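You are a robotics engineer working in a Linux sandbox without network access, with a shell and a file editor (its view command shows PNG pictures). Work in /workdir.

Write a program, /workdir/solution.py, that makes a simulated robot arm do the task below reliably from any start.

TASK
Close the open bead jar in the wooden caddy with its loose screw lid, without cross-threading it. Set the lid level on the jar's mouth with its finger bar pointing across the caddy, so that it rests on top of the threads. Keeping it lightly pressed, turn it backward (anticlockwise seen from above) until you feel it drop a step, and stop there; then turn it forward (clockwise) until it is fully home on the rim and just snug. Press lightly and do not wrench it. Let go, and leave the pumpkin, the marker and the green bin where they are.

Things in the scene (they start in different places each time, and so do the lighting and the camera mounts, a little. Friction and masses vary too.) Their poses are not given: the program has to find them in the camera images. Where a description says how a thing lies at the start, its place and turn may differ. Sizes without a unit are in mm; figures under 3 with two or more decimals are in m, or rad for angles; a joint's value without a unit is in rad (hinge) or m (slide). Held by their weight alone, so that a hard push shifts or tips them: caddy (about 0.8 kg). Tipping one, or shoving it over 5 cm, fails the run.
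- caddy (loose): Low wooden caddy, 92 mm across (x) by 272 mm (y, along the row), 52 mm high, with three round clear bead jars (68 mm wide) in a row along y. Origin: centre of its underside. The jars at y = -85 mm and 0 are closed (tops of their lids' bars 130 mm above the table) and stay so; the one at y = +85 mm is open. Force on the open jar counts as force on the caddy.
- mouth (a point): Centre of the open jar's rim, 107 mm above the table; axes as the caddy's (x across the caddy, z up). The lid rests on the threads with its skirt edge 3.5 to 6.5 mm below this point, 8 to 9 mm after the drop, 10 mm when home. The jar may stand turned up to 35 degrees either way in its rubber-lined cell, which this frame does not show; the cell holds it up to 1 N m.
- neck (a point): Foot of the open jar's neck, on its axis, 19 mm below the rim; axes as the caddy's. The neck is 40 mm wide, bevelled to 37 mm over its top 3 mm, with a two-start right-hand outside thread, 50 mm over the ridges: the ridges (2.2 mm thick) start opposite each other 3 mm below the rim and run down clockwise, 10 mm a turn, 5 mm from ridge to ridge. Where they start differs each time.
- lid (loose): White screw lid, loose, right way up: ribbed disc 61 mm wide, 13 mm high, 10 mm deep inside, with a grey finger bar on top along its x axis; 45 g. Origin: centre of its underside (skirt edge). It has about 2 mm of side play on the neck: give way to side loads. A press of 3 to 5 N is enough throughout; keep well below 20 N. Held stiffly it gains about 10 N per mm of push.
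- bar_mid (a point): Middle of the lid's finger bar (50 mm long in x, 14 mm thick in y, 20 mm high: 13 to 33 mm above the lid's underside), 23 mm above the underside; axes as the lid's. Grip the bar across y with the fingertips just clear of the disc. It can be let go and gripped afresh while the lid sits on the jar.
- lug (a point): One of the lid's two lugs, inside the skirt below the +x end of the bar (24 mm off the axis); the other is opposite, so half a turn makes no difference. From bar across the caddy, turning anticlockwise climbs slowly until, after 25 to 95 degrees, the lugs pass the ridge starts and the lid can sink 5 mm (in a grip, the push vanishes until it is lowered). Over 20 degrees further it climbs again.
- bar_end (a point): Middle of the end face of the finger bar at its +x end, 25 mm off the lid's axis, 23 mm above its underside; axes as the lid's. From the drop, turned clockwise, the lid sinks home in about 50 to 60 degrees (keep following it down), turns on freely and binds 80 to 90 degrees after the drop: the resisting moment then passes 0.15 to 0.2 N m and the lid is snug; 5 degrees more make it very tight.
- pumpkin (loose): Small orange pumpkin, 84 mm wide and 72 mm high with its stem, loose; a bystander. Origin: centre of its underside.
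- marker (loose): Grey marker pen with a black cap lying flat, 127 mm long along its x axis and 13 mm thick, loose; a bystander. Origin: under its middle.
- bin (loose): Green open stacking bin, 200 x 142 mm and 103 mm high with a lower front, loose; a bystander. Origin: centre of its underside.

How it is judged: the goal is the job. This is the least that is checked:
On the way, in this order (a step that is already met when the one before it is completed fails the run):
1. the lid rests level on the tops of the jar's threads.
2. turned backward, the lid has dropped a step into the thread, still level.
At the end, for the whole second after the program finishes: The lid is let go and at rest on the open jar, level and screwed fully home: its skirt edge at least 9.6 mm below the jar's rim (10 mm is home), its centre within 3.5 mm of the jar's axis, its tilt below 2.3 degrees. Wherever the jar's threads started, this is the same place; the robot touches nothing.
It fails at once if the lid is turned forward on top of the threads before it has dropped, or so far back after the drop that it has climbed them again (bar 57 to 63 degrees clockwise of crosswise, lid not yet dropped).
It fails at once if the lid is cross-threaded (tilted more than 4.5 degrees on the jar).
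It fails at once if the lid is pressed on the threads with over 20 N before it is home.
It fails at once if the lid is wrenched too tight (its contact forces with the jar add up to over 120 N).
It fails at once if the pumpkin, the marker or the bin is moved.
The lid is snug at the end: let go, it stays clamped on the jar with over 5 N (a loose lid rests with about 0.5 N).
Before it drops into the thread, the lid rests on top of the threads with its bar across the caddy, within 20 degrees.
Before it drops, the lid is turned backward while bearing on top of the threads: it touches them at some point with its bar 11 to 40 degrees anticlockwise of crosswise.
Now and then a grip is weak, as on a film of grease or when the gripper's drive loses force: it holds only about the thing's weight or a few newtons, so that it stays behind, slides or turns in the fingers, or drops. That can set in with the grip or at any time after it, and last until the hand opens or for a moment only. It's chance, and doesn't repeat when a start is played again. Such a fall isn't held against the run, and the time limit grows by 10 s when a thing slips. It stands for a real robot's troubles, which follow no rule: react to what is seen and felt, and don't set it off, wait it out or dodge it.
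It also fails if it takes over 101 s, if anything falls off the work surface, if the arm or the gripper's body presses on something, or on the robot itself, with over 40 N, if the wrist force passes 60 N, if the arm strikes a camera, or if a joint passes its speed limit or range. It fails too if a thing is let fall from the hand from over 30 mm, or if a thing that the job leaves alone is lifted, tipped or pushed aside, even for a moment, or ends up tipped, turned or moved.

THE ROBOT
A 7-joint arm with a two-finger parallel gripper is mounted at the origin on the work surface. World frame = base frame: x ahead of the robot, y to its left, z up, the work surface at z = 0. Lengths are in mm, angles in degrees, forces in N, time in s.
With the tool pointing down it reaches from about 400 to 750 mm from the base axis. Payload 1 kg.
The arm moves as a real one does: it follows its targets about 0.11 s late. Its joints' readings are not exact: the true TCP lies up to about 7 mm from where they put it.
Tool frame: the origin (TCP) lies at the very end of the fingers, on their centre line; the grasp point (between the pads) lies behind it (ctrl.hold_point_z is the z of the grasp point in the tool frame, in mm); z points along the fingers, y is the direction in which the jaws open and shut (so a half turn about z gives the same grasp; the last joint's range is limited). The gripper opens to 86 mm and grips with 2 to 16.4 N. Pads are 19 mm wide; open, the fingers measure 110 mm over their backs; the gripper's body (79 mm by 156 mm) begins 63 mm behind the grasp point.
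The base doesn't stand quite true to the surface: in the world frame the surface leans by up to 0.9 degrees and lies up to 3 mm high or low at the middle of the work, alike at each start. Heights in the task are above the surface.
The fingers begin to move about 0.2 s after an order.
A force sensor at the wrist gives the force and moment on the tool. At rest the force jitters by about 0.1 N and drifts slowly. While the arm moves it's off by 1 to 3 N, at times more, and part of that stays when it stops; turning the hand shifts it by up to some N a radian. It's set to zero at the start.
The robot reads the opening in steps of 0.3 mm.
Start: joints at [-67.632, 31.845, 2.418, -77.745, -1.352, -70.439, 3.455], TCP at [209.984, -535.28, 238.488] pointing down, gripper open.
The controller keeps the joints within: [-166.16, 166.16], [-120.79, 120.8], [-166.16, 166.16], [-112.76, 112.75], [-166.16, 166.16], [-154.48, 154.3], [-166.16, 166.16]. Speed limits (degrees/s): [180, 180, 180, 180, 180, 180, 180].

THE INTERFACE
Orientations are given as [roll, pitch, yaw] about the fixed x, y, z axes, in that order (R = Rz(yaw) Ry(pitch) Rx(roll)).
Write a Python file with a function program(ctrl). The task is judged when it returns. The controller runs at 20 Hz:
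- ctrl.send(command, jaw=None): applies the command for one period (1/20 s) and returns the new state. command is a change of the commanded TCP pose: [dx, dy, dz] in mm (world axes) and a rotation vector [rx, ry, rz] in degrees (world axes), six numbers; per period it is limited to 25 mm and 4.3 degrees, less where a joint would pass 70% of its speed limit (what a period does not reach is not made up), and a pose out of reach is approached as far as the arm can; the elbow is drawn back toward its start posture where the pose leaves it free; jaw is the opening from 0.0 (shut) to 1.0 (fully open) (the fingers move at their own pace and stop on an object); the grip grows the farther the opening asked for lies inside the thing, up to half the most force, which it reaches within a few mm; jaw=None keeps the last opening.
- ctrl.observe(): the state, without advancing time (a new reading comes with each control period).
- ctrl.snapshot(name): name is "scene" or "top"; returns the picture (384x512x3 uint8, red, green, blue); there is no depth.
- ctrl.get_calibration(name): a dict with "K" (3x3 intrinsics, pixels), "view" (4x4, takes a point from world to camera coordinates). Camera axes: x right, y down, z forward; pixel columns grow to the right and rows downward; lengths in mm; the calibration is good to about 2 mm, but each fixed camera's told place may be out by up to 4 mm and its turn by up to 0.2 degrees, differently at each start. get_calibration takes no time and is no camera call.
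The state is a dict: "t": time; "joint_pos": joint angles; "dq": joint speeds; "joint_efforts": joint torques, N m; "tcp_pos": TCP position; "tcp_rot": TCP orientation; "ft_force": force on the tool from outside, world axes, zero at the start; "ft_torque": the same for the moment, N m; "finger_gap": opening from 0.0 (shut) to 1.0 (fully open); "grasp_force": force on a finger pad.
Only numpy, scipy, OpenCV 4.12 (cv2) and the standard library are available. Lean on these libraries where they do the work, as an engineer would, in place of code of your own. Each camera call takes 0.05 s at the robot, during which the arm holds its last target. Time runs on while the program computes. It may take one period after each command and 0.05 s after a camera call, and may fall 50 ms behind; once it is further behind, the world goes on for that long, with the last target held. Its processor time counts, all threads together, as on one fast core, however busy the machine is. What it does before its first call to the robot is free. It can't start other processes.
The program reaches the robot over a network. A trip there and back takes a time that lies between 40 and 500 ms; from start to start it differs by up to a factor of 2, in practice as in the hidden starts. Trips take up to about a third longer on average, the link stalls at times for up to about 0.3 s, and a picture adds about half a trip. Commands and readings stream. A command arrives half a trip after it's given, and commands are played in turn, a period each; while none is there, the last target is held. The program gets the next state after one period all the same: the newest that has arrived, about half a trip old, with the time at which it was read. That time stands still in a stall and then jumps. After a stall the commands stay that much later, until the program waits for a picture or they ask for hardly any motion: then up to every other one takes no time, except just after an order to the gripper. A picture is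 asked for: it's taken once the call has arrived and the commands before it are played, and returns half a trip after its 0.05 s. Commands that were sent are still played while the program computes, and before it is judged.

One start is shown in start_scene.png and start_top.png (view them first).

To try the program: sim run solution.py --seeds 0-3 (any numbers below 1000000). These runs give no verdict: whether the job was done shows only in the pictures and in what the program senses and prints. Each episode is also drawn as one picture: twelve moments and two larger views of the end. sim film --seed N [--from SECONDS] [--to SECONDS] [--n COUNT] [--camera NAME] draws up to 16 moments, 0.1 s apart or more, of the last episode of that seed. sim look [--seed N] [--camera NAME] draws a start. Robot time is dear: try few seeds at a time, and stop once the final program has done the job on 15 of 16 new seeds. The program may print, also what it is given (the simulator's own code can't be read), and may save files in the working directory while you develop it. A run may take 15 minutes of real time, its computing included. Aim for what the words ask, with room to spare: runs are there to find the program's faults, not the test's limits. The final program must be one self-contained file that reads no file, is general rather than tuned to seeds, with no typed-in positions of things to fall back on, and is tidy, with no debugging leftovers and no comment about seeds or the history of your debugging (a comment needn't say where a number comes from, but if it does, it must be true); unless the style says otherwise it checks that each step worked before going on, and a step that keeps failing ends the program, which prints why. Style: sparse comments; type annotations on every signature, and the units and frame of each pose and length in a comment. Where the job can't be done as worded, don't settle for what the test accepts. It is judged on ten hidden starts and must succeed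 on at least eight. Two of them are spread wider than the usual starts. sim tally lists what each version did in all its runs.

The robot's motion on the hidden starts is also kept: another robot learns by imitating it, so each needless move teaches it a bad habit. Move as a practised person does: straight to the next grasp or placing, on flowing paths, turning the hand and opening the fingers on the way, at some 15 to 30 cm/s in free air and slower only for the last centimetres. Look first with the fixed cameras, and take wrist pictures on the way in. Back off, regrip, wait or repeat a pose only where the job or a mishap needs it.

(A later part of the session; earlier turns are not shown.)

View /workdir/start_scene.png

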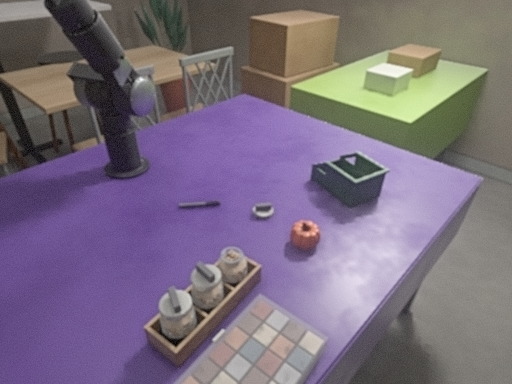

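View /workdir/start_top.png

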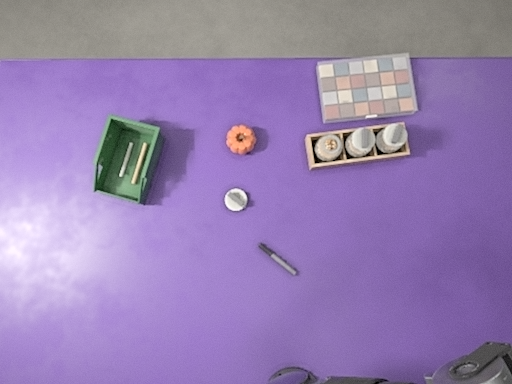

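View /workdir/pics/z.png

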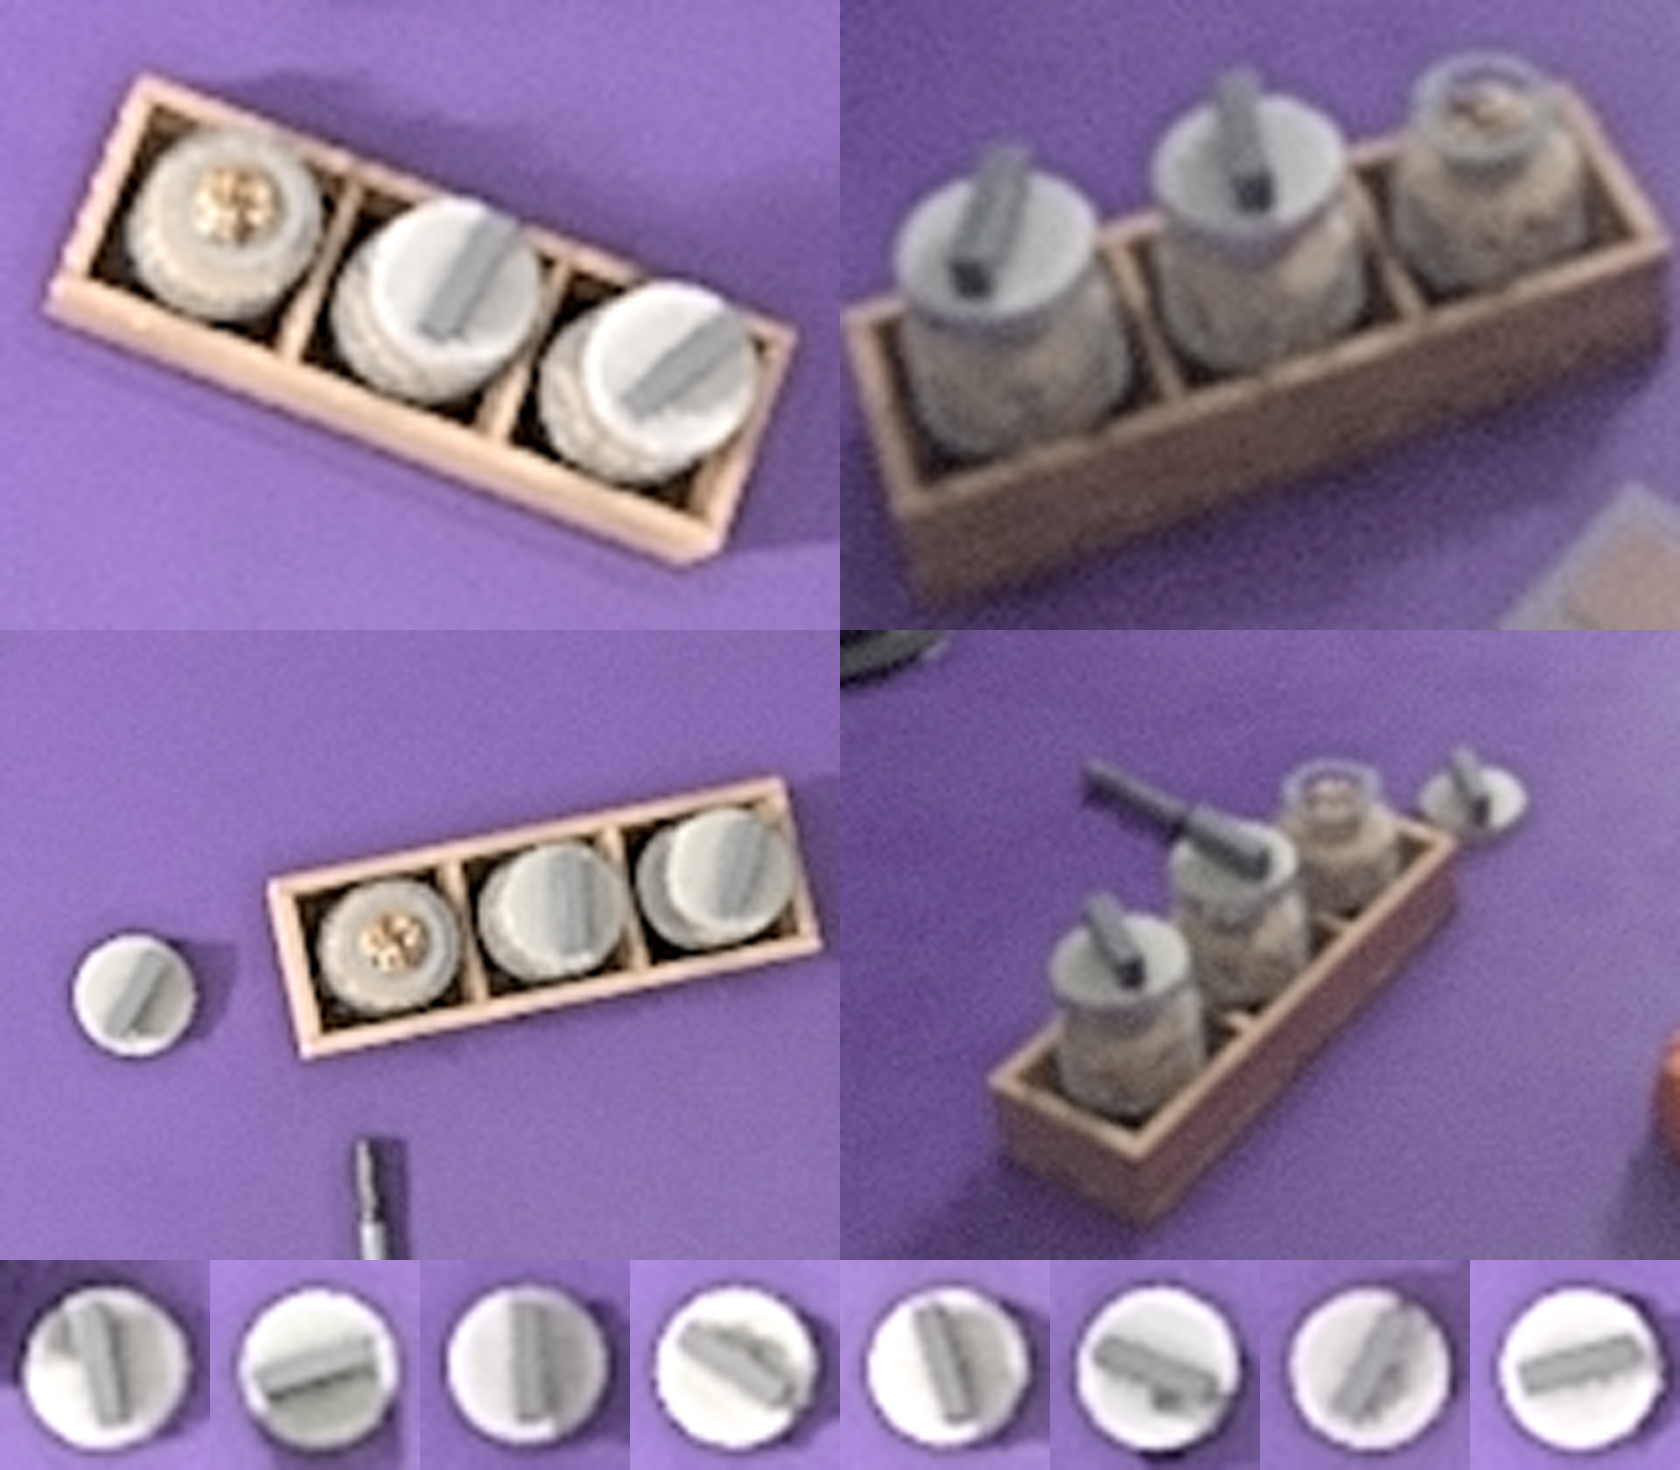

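```bash
cd /workdir; cat > vis.py <<'E'
import numpy as np, cv2
class Camera:
    def __init__(s,cal):
        s.K=np.array(cal['K'],float); s.V=np.array(cal['view'],float); s.P=s.K@s.V[:3]; s.c=np.linalg.inv(s.V)[:3,3]
    def project(s,p):
        q=np.asarray(p,float)@s.P[:,:3].T+s.P[:,3]; return q[...,:2]/q[...,2:]
    def rectify(s,im,z,o,step,size):
        A=np.array([[step,0,o[0]],[0,step,o[1]],[0,0,z],[0,0,1.]])
        return cv2.warpPerspective(im,s.P@A,size,flags=cv2.INTER_LINEAR|cv2.WARP_INVERSE_MAP,borderMode=cv2.BORDER_REPLICATE)
O=np.array([250.,-480.]); ST=3.; SZ=(200,320)
def grid(h):
    a=np.arange(-h,h+1)*ST; return np.meshgrid(a,a)
def find_caddy(cam,im):
    f=cam.rectify(im,52,O,ST,SZ).astype(np.float32)
    warm=np.clip((f[...,0]-f[...,2])/(f.sum(2)+30),-0.05,0.1)
    X,Y=grid(52); best=(-9,)
    for a in np.radians(np.arange(-90,90,4)):
        u=abs(X*np.cos(a)+Y*np.sin(a)); v=abs(-X*np.sin(a)+Y*np.cos(a))
        d=np.maximum(u-46,v-136)
        w=(d<0)&(d>-8); o=(d>4)&(d<14)
        T=(w/w.sum()-o/o.sum()).astype(np.float32)
        r=cv2.filter2D(warm,-1,T); _,m,_,l=cv2.minMaxLoc(r)
        if m>best[0]: best=(m,O+np.array(l)*ST,a)
    return best
def find_lid(cam,im,cad):
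    f=cam.rectify(im,13,O,ST,SZ).astype(np.float32)
    neutral=np.clip(1-(f.max(2)-f.min(2))/(f.max(2)+1)/0.25,0,1)
    X,Y=grid(16); R=np.hypot(X,Y); w=R<28;o=(R>35)&(R<46)
    r=cv2.filter2D(neutral,-1,(w/w.sum()-o/o.sum()).astype(np.float32))
    gx,gy=np.meshgrid(O[0]+ST*np.arange(SZ[0])-cad[1][0],O[1]+ST*np.arange(SZ[1])-cad[1][1]); a=cad[2]
    r[(abs(gx*np.cos(a)+gy*np.sin(a))<65)&(abs(-gx*np.sin(a)+gy*np.cos(a))<160)]=0
    _,m,_,l=cv2.minMaxLoc(r); p=O+np.array(l)*ST
    g=cam.rectify(im,30,p-30,1.,(61,61)).astype(np.float32).mean(2)
    X,Y=np.meshgrid(np.arange(-30,31),np.arange(-30,31)); sc=[]
    A=np.radians(np.arange(-90,90,3))
    for a in A:
        u=abs(X*np.cos(a)+Y*np.sin(a)); v=abs(-X*np.sin(a)+Y*np.cos(a))
        sc.append(g[(u<23)&(v<6)].mean())
    return m,p,A[np.argmin(sc)]
if __name__=='__main__':
    import pickle,time
    for i in range(16):
        d=pickle.load(open(f'data/s{i}.pkl','rb')); c=Camera(d['top_cal']); t=time.time()
        cad=find_caddy(c,d['top']); lid=find_lid(c,d['top'],cad)
        print(i,round(cad[0],3),cad[1],np.degrees(cad[2]).round(),round(lid[0],2),lid[1],np.degrees(lid[2]).round(),round(time.time()-t,2))
E
python3 vis.py
cat > ex1.py <<'E'
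import numpy as np, pickle, time
from scipy.spatial.transform import Rotation as Rot
exec(open('/workdir/vis.py').read().split("if __name__")[0])
def program(ctrl):
    log=[];pics=[]
    cal={n:ctrl.get_calibration(n) for n in ('top','scene')}
    s=ctrl.observe(); print(s['joint_pos'],s['tcp_pos'])
    S={'p':s['tcp_pos'].copy(),'R':Rot.from_euler('xyz',s['tcp_rot'],degrees=True),'s':s}
    def go(p,R,jaw=None,tag=''):
        s=ctrl.send(np.r_[p-S['p'],(R*S['R'].inv()).as_rotvec(degrees=True)],jaw); S.update(p=np.array(p),R=R,s=s)
        log.append(dict(s,cp=np.array(p),cr=R.as_euler('xyz',degrees=True),tag=tag)); return s
    def move(p,yaw,T,jaw=None,tag=''):
        p0,R0=S['p'],S['R']; R=Rot.from_euler('xyz',[180,0,yaw],degrees=True); w=(R*R0.inv()).as_rotvec(); n=int(T*20)
        for k in range(1,n+1):
            u=k/n;u=u**3*(10-15*u+6*u*u); go(p0+(np.array(p)-p0)*u,Rot.from_rotvec(w*u)*R0,jaw,tag)
    def wait(T,jaw=None,tag='wait'):
        for k in range(int(T*20)): go(S['p'],S['R'],jaw,tag)
    def pic(tag):
        d={n:ctrl.snapshot(n) for n in ('top','scene')}; d['s']=ctrl.observe(); d['tag']=tag; pics.append(d); return d
    d=pic('start'); c=Camera(cal['top']); cad=find_caddy(c,d['top']); _,lp,la=find_lid(c,d['top'],cad); la=np.degrees(la)
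    move([*lp,170],la,2.5,0.5,'fly'); move([*lp,50],la,1.2,0.5,'down'); wait(.5); pic('pre')
    move([*lp,26],la,.7,tag='down'); wait(.7); f0=S['s']['ft_force'][2]
    while S['s']['ft_force'][2]-f0<3 and S['p'][2]>2: go(S['p']-[0,0,.2],S['R'],None,'touch')
    wait(.7); pic('touch'); print('touch',S['p'],S['s']['tcp_pos'],S['s']['ft_force'])
    move(S['p']+[0,0,3],la,.4); wait(1.5,0.0,'close'); pic('grip'); zg=S['p'][2]
    a=cad[2]; m=cad[1]+85*np.array([-np.sin(a),np.cos(a)]); a=np.degrees(a)
    move([*lp,zg+135],la,1.2,tag='lift'); wait(.5); pic('lift'); move([*m,zg+125],a,1.5,tag='carry'); wait(1); pic('above')
    for y in (45,90,0): move(S['p'],a+y,1.5,tag='turn'); wait(.7); pic(f'turn{y}')
    pickle.dump(dict(log=log,pics=pics,cal=cal),open(f'data/e_{time.time_ns()}.pkl','wb'))
E
sim run ex1.py --seeds 0-1; ls data pics
```

```text
0 0.099 [ 607. -129.] -22.0 0.93 [544. 324.] 48.0 0.16
1 0.103 [466.  33.] 22.0 0.9 [556. 246.] -54.0 0.15
2 0.106 [ 436. -231.] -18.0 0.89 [541. 201.] 0.0 0.15
3 0.098 [ 556. -201.] 6.0 0.91 [499. 252.] 60.0 0.16
4 0.103 [ 523. -132.] -18.0 0.91 [496. 336.] 18.0 0.16
5 0.104 [463. -51.] -10.0 0.94 [433. 273.] 69.0 0.16
6 0.099 [ 466. -174.] -6.0 0.85 [541. 114.] -27.0 0.15
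7 0.103 [562. -93.] -14.0 0.94 [553. 231.] -72.0 0.15
8 0.106 [520. -57.] 14.0 0.86 [475. 156.] -42.0 0.16
9 0.107 [ 490. -192.] 14.0 0.85 [625. 249.] 72.0 0.16
10 0.102 [ 553. -132.] -18.0 0.83 [427. 162.] 24.0 0.16
11 0.112 [ 418. -147.] -22.0 0.89 [502. 210.] 42.0 0.16
12 0.106 [457. -12.] -14.0 0.95 [517. 303.] 42.0 0.16
13 0.1 [ 496. -159.] -10.0 0.88 [463. 228.] 66.0 0.16
14 0.098 [ 496. -261.] 18.0 0.9 [406. 141.] -57.0 0.16
15 0.094 [505. -27.] -22.0 0.86 [535. 186.] 18.0 0.16
seed 0: ran (30.32 s, 0.18 s of it while the program computed)
  peaks (forces smoothed over 0.04 s; joint_speed as a share of its limit): {'wrist_N': 1.3, 'joint_speed': 0.58}
  printed:
    [-67.62754708  31.84869318   2.49975435 -78.23049586  -1.23898407
     -70.42998228   3.45584756] [ 209.83455314 -531.55033452  235.49054673]
    touch [544.  324.    1.8] [500.46043769 208.33553364  13.37661883] [-5.84177801 -6.36170923 -0.11139024]
seed 1: ran (30.52 s, 0.17 s of it while the program computed)
  peaks (forces smoothed over 0.04 s; joint_speed as a share of its limit): {'wrist_N': 1.09, 'joint_speed': 0.65}
  printed:
    [-67.62698785  31.84920568   2.49897446 -78.23105251  -1.23882609
     -70.42850309   3.4547422 ] [ 209.83512448 -531.55248523  235.48280029]
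    touch [556.  246.    1.8] [524.26614345 170.84264956  10.84022746] [0.8212076  0.89631054 0.30676476]
seed 0 drawn, picture: /workdir/pics/film_19_0.png
seed 1 drawn, picture: /workdir/pics/film_19_1.png
2 run
data:
e_1799224582445434218.pkl
e_1799224582862510323.pkl
s0.pkl
s1.pkl
s10.pkl
s11.pkl
s12.pkl
s13.pkl
s14.pkl
s15.pkl
s2.pkl
s3.pkl
s4.pkl
s5.pkl
s6.pkl
s7.pkl
s8.pkl
s9.pkl

pics:
all_scene.png
all_top.png
film_19_0.png
film_19_1.png
look_1.png
look_2.png
z.png
```

```bash
cd /workdir; python3 - <<'E'
import pickle,glob,numpy as np
np.set_printoptions(precision=2,suppress=True,linewidth=220)
for f in sorted(glob.glob('data/e_*'))[:1]:
    d=pickle.load(open(f,'rb'))
    for i,l in enumerate(d['log']):
        if i<90 and i%2==0 or i%12==0: print(round(l['t'],2),l['tag'],l['cp'],l['tcp_pos'],l['cr'][2].round(1),l['tcp_rot'],l['joint_pos'].round(),l['ft_force'],l['ft_torque']*1000)
E
```

View /workdir/pics/film_19_0.png

```text
0.57 fly [ 209.86 -531.48  235.49] [ 209.99 -531.49  235.52] -68.5 [-179.87    0.48  -68.52] [-68.  32.   3. -78.  -1. -70.   3.] [-0.15 -0.09 -0.34] [-3.64 -7.42 10.19]
0.68 fly [ 210.49 -529.86  235.36] [ 209.8  -531.54  235.51] -68.3 [-179.88    0.49  -68.53] [-68.  32.   2. -78.  -1. -70.   3.] [-0.29 -0.16 -0.07] [ 2.41 15.14 -1.99]
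0.78 fly [ 212.7  -524.23  234.93] [ 209.96 -531.51  235.53] -67.5 [-179.87    0.48  -68.52] [-68.  32.   3. -78.  -1. -70.   3.] [-0.22 -0.1  -0.16] [ -7.14   5.79 -11.83]
0.88 fly [ 217.19 -512.73  234.05] [ 209.94 -531.76  236.71] -66.0 [-179.89    0.28  -68.45] [-68.  32.   2. -78.  -1. -70.   3.] [-0.28 -0.52 -0.27] [-25.8   30.02   3.06]
0.97 fly [ 224.44 -494.16  232.63] [ 211.91 -527.6   237.44] -63.4 [-179.91    0.07  -67.71] [-67.  31.   2. -79.  -1. -70.   3.] [-1.22 -0.68 -0.41] [-47.01  31.33   2.08]
1.07 fly [ 234.71 -467.87  230.62] [ 216.74 -517.19  236.59] -59.9 [-179.92    0.02  -66.18] [-66.  30.   2. -81.  -1. -69.   2.] [-0.42  0.13  0.01] [-47.42  12.09 -17.76]
1.18 fly [ 248.04 -433.72  228.  ] [ 222.85 -499.89  235.45] -55.2 [-179.99    0.    -63.83] [-65.  29.   2. -84.  -1. -68.   1.] [-0.67 -1.25 -0.  ] [-23.91  23.47   2.9 ]
1.27 fly [ 264.33 -392.03  224.81] [ 232.12 -474.89  233.93] -49.5 [179.96  -0.04 -60.46] [-63.  27.   2. -88.  -1. -66.   0.] [-1.64 -0.55 -0.11] [-43.68  28.87  10.13]
1.38 fly [ 283.3  -343.46  221.09] [ 243.66 -442.48  231.97] -42.9 [179.9   -0.09 -56.16] [-60.  24.   3. -92.  -1. -64.  -1.] [-2.08  0.95 -1.41] [-65.98  76.68  -0.6 ]
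1.48 fly [ 304.57 -289.01  216.92] [ 260.95 -401.44  229.22] -35.5 [-179.97   -0.17  -50.63] [-57.  21.   3. -97.  -1. -62.  -2.] [-1.61  0.    0.4 ] [-38.33  57.24   0.91]
1.57 fly [ 327.64 -229.93  212.4 ] [ 279.75 -355.31  226.27] -27.5 [-179.89   -0.24  -44.06] [ -52.   18.    4. -102.   -1.  -60.   -3.] [-3.    0.52 -0.28] [20.52 80.31  4.01]
1.68 fly [ 351.96 -167.67  207.64] [ 297.98 -309.07  223.16] -19.0 [-179.9    -0.34  -36.75] [ -47.   15.    6. -107.   -2.  -58.   -4.] [-3.15 -1.07 -0.23] [  5.61 105.3    4.48]
1.77 fly [ 376.92 -103.78  202.75] [ 316.01 -263.12  219.93] -10.3 [-180.     -0.41  -28.7 ] [ -41.   13.    6. -110.   -2.  -56.   -6.] [-4.7   0.55 -0.98] [-26.75 156.3   15.84]
1.88 fly [401.87 -39.88 197.85] [ 336.66 -215.55  216.62] -1.6 [179.96  -0.56 -19.8 ] [ -32.   13.    4. -112.   -1.  -55.   -8.] [-2.91 -0.89  0.03] [  3.55 101.72  19.05]
1.98 fly [426.19  22.38 193.09] [ 354.26 -169.47  214.77] 6.9 [179.9   -0.78 -11.31] [ -22.   13.    0. -112.    0.  -54.  -11.] [-5.35 -2.78 -0.11] [-47.89 178.76  24.15]
2.08 fly [449.27  81.46 188.57] [ 373.28 -122.69  212.41] 15.0 [179.83  -1.05  -2.64] [ -13.   13.   -2. -112.    1.  -54.  -13.] [-4.92 -2.22 -0.43] [-68.28 143.81  38.64]
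2.17 fly [470.53 135.91 184.4 ] [388.18 -77.25 208.08] 22.4 [179.95  -0.9    5.29] [  -7.   14.   -1. -112.    0.  -53.  -14.] [-7.18 -2.85  0.24] [-94.31 196.45  37.66]
2.27 fly [489.5  184.48 180.68] [403.9  -31.24 203.42] 29.0 [179.96  -0.64  13.33] [  -3.   15.    2. -112.   -0.  -53.  -14.] [-4.78 -2.41  0.34] [-91.67 216.21  58.09]
2.38 fly [505.79 226.17 177.49] [423.31  14.26 200.34] 34.7 [179.81  -0.83  20.8 ] [   1.   16.    5. -110.   -2.  -53.  -14.] [-7.57 -4.6  -0.15] [-125.09  221.55   75.65]
2.48 fly [519.13 260.32 174.87] [441.89  60.25 196.92] 39.3 [179.75  -0.86  27.72] [   5.   18.    7. -107.   -3.  -54.  -14.] [-7.08 -3.71 -0.28] [-128.55  193.4    80.6 ]
2.58 fly [529.39 286.61 172.86] [458.43 102.94 193.44] 42.9 [179.75  -0.85  33.57] [   8.   21.   10. -104.   -4.  -55.  -14.] [-6.83 -4.77  0.27] [-96.97 196.68  75.94]
2.67 fly [536.65 305.18 171.44] [471.96 138.07 190.42] 45.4 [179.75  -0.81  38.2 ] [  11.   23.   11. -101.   -5.  -56.  -14.] [-5.49 -4.6  -0.81] [-115.47  196.     88.98]
2.77 fly [541.14 316.68 170.56] [482.46 165.41 188.01] 47.0 [179.75  -0.77  41.91] [ 13.  25.  12. -98.  -6. -57. -14.] [-5.02 -4.5  -1.8 ] [-118.32  202.19   74.35]
2.88 fly [543.34 322.31 170.13] [490.01 184.92 186.27] 47.8 [179.74  -0.74  44.56] [ 14.  26.  13. -96.  -7. -57. -15.] [-5.53 -6.05 -0.32] [-131.97  184.1    87.87]
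2.98 fly [543.97 323.93 170.01] [494.99 197.27 185.15] 48.0 [179.73  -0.68  46.28] [ 15.  27.  13. -95.  -7. -58. -15.] [-5.72 -5.95 -0.13] [-166.82  193.57   76.41]
3.08 down [544.   324.   169.92] [498.25 204.53 183.65] 48.0 [179.79  -0.62  47.25] [ 16.  28.  13. -94.  -7. -58. -16.] [-5.57 -5.66  0.05] [-190.65  199.48   86.46]
3.17 down [544.   324.   168.07] [499.19 209.33 182.51] 48.0 [179.86  -0.59  47.92] [ 16.  29.  13. -93.  -7. -59. -16.] [-6.08 -6.06 -0.67] [-150.11  186.83   92.27]
3.27 down [544.   324.   162.26] [499.97 209.2  182.17] 48.0 [179.78  -0.53  48.01] [ 17.  29.  13. -93.  -7. -59. -16.] [-5.94 -6.26  0.26] [-183.27  197.16   95.24]
3.38 down [544.   324.   151.73] [499.9  207.39 180.37] 48.0 [179.8   -0.36  47.82] [ 17.  29.  12. -93.  -7. -59. -17.] [-6.6  -7.17 -0.07] [-229.79  217.08   79.74]
3.48 down [544.   324.   136.98] [502.2  209.11 175.92] 48.0 [179.74  -0.7   47.79] [ 17.  29.  12. -93.  -7. -58. -17.] [-6.2  -6.02 -0.05] [-174.47  217.1    91.79]
3.58 down [544.   324.   119.33] [503.73 209.69 166.63] 48.0 [179.67  -0.89  47.76] [ 18.  30.  11. -93.  -7. -56. -17.] [-5.58 -6.7   0.32] [-209.88  174.89   83.15]
3.67 down [544.   324.   100.67] [502.29 209.14 151.01] 48.0 [179.79  -0.67  47.75] [ 18.  31.  10. -94.  -7. -54. -17.] [-6.97 -6.82 -0.11] [-185.31  210.2    66.21]
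3.77 down [544.   324.    83.02] [502.46 209.34 133.77] 48.0 [179.8   -0.68  47.76] [ 19.  33.  10. -95.  -7. -52. -17.] [-5.76 -7.01  0.53] [-214.22  210.63   74.54]
3.88 down [544.   324.    68.27] [502.15 209.42 114.96] 48.0 [179.85  -0.63  47.74] [ 19.  34.   9. -96.  -7. -50. -17.] [-5.37 -5.87  0.08] [-192.05  205.72   78.26]
3.98 down [544.   324.    57.74] [501.91 209.44  96.94] 48.0 [179.89  -0.59  47.74] [ 20.  36.   8. -97.  -7. -47. -17.] [-6.31 -6.53 -0.55] [-205.64  217.8    78.93]
4.08 down [544.   324.    51.93] [501.73 209.32  81.57] 48.0 [179.89  -0.53  47.77] [ 20.  37.   8. -97.  -7. -45. -17.] [-5.61 -6.81  0.14] [-185.92  199.47   93.02]
4.17 down [544.   324.    50.08] [501.35 209.05  70.3 ] 48.0 [179.9   -0.49  47.77] [ 20.  39.   7. -97.  -6. -44. -17.] [-6.03 -6.93 -0.51] [-185.65  209.34   75.49]
4.28 wait [544. 324.  50.] [500.85 208.72  63.95] 48.0 [179.91  -0.46  47.76] [ 21.  39.   7. -98.  -6. -43. -17.] [-5.77 -6.55 -0.32] [-200.7   188.01   73.21]
4.38 wait [544. 324.  50.] [500.88 208.65  61.98] 48.0 [179.88  -0.5   47.76] [ 21.  39.   7. -98.  -6. -43. -18.] [-6.29 -6.26 -0.61] [-204.35  200.78   92.19]
4.47 wait [544. 324.  50.] [500.54 208.43  61.84] 48.0 [179.86  -0.5   47.76] [ 21.  39.   6. -98.  -6. -43. -18.] [-5.99 -6.24 -0.53] [-211.12  209.89  121.49]
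4.58 wait [544. 324.  50.] [499.88 208.13  61.59] 48.0 [179.89  -0.45  47.76] [ 21.  39.   6. -98.  -6. -43. -18.] [-6.05 -6.37 -0.36] [-195.21  201.42   79.46]
4.67 wait [544. 324.  50.] [499.15 207.79  61.15] 48.0 [179.92  -0.37  47.76] [ 21.  40.   6. -98.  -5. -43. -18.] [-6.2  -6.56 -0.35] [-192.47  206.57   95.11]
5.18 down [544.   324.    49.92] [500.29 208.3   61.43] 48.0 [179.88  -0.49  47.74] [ 22.  40.   5. -97.  -5. -43. -19.] [-6.24 -6.6  -0.35] [-217.38  208.91   73.97]
5.28 down [544.   324.    48.33] [500.43 208.38  61.49] 48.0 [179.87  -0.51  47.74] [ 22.  40.   5. -97.  -5. -43. -19.] [-6.16 -6.53 -0.25] [-204.86  208.84   94.21]
5.38 down [544.   324.    44.09] [500.53 208.27  61.42] 48.0 [179.87  -0.51  47.73] [ 22.  40.   5. -97.  -5. -43. -19.] [-6.2  -6.29 -0.11] [-193.56  202.57  102.63]
5.78 down [544.   324.    26.08] [502.3  209.27  44.28] 48.0 [179.82  -0.65  47.73] [ 22.  42.   4. -97.  -4. -41. -19.] [-5.86 -6.91  0.02] [-194.37  204.01   60.93]
6.38 wait [544. 324.  26.] [499.92 208.13  37.36] 48.0 [179.89  -0.46  47.74] [ 23.  42.   3. -97.  -3. -40. -20.] [-5.84 -6.3  -0.22] [-215.57  173.13   80.44]
6.98 touch [544.  324.   24.2] [499.86 208.08  36.35] 48.0 [179.91  -0.42  47.74] [ 24.  43.   2. -97.  -2. -40. -21.] [-6.24 -6.17 -0.11] [-186.4   212.4    97.38]
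7.58 touch [544.  324.   21.8] [500.35 208.31  34.15] 48.0 [179.88  -0.47  47.74] [ 24.  43.   1. -97.  -1. -40. -21.] [-5.69 -6.29 -0.33] [-195.39  203.97   97.59]
8.18 touch [544.  324.   19.4] [500.43 208.34  31.8 ] 48.0 [179.88  -0.49  47.74] [ 25.  43.   1. -97.  -1. -39. -22.] [-5.83 -6.19 -0.13] [-204.32  195.54   85.87]
8.78 touch [544. 324.  17.] [500.42 208.34  29.4 ] 48.0 [179.88  -0.49  47.74] [ 25.  44.   0. -97.  -0. -39. -22.] [-5.74 -6.32 -0.13] [-191.69  217.78   92.34]
9.38 touch [544.  324.   14.6] [500.43 208.34  27.  ] 48.0 [179.88  -0.49  47.74] [ 25.  44.   0. -96.  -0. -39. -23.] [-5.97 -6.39 -0.02] [-197.92  199.34   84.1 ]
9.98 touch [544.  324.   12.2] [500.42 208.34  24.6 ] 48.0 [179.88  -0.49  47.74] [ 25.  44.  -0. -96.   0. -39. -23.] [-6.23 -6.62 -0.01] [-208.37  196.18   86.45]
10.58 touch [544.  324.    9.8] [500.42 208.33  22.19] 48.0 [179.88  -0.49  47.74] [ 25.  45.  -0. -96.   1. -38. -23.] [-6.04 -6.44  0.01] [-204.35  193.8    85.15]
11.18 touch [544.  324.    7.4] [500.43 208.34  19.8 ] 48.0 [179.88  -0.49  47.74] [ 25.  45.  -1. -96.   1. -38. -23.] [-6.21 -6.35 -0.38] [-214.18  212.39   79.28]
11.78 touch [544. 324.   5.] [500.42 208.33  17.4 ] 48.0 [179.88  -0.49  47.74] [ 26.  45.  -1. -96.   1. -38. -23.] [-5.89 -6.5  -0.18] [-196.34  202.56   85.3 ]
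12.38 touch [544.  324.    2.6] [500.42 208.32  14.99] 48.0 [179.88  -0.49  47.74] [ 26.  45.  -1. -96.   1. -38. -24.] [-6.17 -6.12 -0.12] [-200.81  197.14   87.8 ]
12.98 wait [544.  324.    1.8] [500.46 208.33  13.38] 48.0 [179.87  -0.49  47.74] [ 26.  46.  -1. -96.   1. -38. -24.] [-5.83 -6.28 -0.06] [-191.07  182.97   78.43]
13.98  [544.   324.     4.49] [500.48 208.36  13.37] 48.0 [179.87  -0.5   47.74] [ 26.  46.  -1. -96.   1. -38. -24.] [-5.88 -6.29 -0.06] [-188.72  194.9    90.79]
14.58 close [544.  324.    4.8] [500.03 208.12  15.53] 48.0 [179.9   -0.41  47.74] [ 26.  45.  -1. -96.   1. -38. -24.] [-6.12 -6.46 -0.35] [-208.8   226.76   95.02]
15.18 close [544.  324.    4.8] [500.64 208.43  16.46] 48.0 [179.87  -0.51  47.73] [ 26.  45.  -1. -96.   2. -38. -24.] [-6.2  -6.34 -0.14] [-200.22  185.06   72.16]
16.18 lift [544.   324.     9.59] [500.48 208.34  16.53] 48.0 [179.87  -0.49  47.75] [ 26.  45.  -1. -96.   2. -38. -24.] [-6.06 -6.47 -0.25] [-208.01  204.13   86.59]
16.78 lift [544.   324.   111.47] [499.89 208.76  83.93] 48.0 [179.98  -0.55  47.77] [ 26.  39.  -2. -94.   2. -46. -24.] [-6.39 -6.13 -0.1 ] [-199.67  212.54   75.35]
17.38 wait [544.  324.  139.8] [499.91 207.79 151.36] 48.0 [179.86  -0.46  47.69] [ 26.  34.  -2. -91.   1. -55. -23.] [-5.93 -6.66 -0.51] [-189.33  189.24   80.23]
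18.38 carry [549.49 302.33 139.22] [500.75 207.74 151.38] 43.9 [179.89  -0.5   47.56] [ 26.  34.  -1. -91.   1. -55. -23.] [-5.82 -5.98  0.26] [-177.51  200.76   75.26]
18.98 carry [608.74  68.59 132.97] [542.39  46.55 150.86] 0.2 [179.84  -0.89  17.44] [ 13.  36.  -8. -89.   6. -55. -15.] [-5.77 -3.98 -0.86] [-96.89 197.76  58.72]
19.58 carry [638.84 -50.19 129.8 ] [ 591.24 -161.04  144.1 ] -22.0 [179.77  -0.75 -20.7 ] [ -6.  45. -12. -74.   9. -62.   1.] [-3.41 -1.33 -0.63] [-59.08 123.32   6.41]
20.18 wait [638.84 -50.19 129.8 ] [ 595.66 -165.33  139.09] -22.0 [179.84  -0.27 -22.09] [ -8.  45.  -9. -73.   7. -62.   4.] [-4.22 -0.67 -0.28] [-11.25 150.66  36.17]
21.18 turn [638.84 -50.19 129.8 ] [ 595.32 -165.93  141.37] -21.1 [179.86  -0.49 -22.12] [-10.  44.  -6. -74.   5. -62.   5.] [-4.07 -0.83  0.01] [ -0.77 145.8   23.81]
21.78 turn [638.84 -50.19 129.8 ] [ 595.16 -166.13  141.47] 3.3 [179.86  -0.49  -8.29] [-12.  43.  -1. -76.   1. -61.  -6.] [-4.61 -0.67 -0.08] [-23.1  175.18  55.53]
22.38 turn [638.84 -50.19 129.8 ] [ 595.   -166.66  141.72] 22.9 [179.83  -0.48  19.62] [-17.  41.   5. -78.  -4. -61. -30.] [-6.07 -3.27 -0.29] [-90.82 199.19  71.8 ]
22.98 wait [638.84 -50.19 129.8 ] [ 595.15 -166.13  141.6 ] 23.0 [179.89  -0.52  22.95] [-17.  41.   6. -78.  -4. -61. -33.] [-6.39 -4.1  -0.34] [-128.28  213.57   52.11]
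23.99 turn [638.84 -50.19 129.8 ] [ 595.32 -165.96  141.55] 28.5 [179.83  -0.5   23.85] [-16.  41.   5. -78.  -4. -61. -34.] [-6.31 -4.24 -0.41] [-118.29  210.61   59.  ]
24.59 turn [638.84 -50.19 129.8 ] [ 597.43 -165.73  138.32] 58.6 [179.93  -0.51  47.58] [-19.  41.  10. -79.  -7. -61. -56.] [-5.72 -6.17  0.71] [-180.71  193.16   81.71]
25.19 wait [638.84 -50.19 129.8 ] [ 596.36 -165.63  138.72] 68.0 [-180.     -0.5    67.47] [-21.  40.  13. -79.  -9. -61. -74.] [-5.53 -8.13 -0.51] [-223.63  189.14   94.25]
25.79 wait [638.84 -50.19 129.8 ] [ 593.59 -165.46  141.01] 68.0 [-179.97   -0.46   67.9 ] [-20.  40.  11. -79.  -8. -61. -76.] [-5.4  -7.92 -0.21] [-242.34  178.35  101.36]
26.79 turn [638.84 -50.19 129.8 ] [ 595.07 -165.86  141.53] 39.4 [179.91  -0.49  56.72] [-18.  41.   7. -78.  -5. -61. -67.] [-6.68 -7.11 -0.32] [-218.41  204.74  102.3 ]
27.39 turn [638.84 -50.19 129.8 ] [ 595.18 -166.31  141.62] -16.8 [179.89  -0.51  22.43] [-13.  43.  -1. -76.   1. -61. -37.] [-6.38 -3.99 -0.71] [-116.19  229.07   58.84]
27.99 wait [638.84 -50.19 129.8 ] [ 595.5  -165.17  141.1 ] -22.0 [179.93  -0.47 -12.31] [ -9.  44.  -7. -74.   6. -62.  -5.] [-4.91 -1.37 -0.1 ] [-58.85 153.15  32.5 ]
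```

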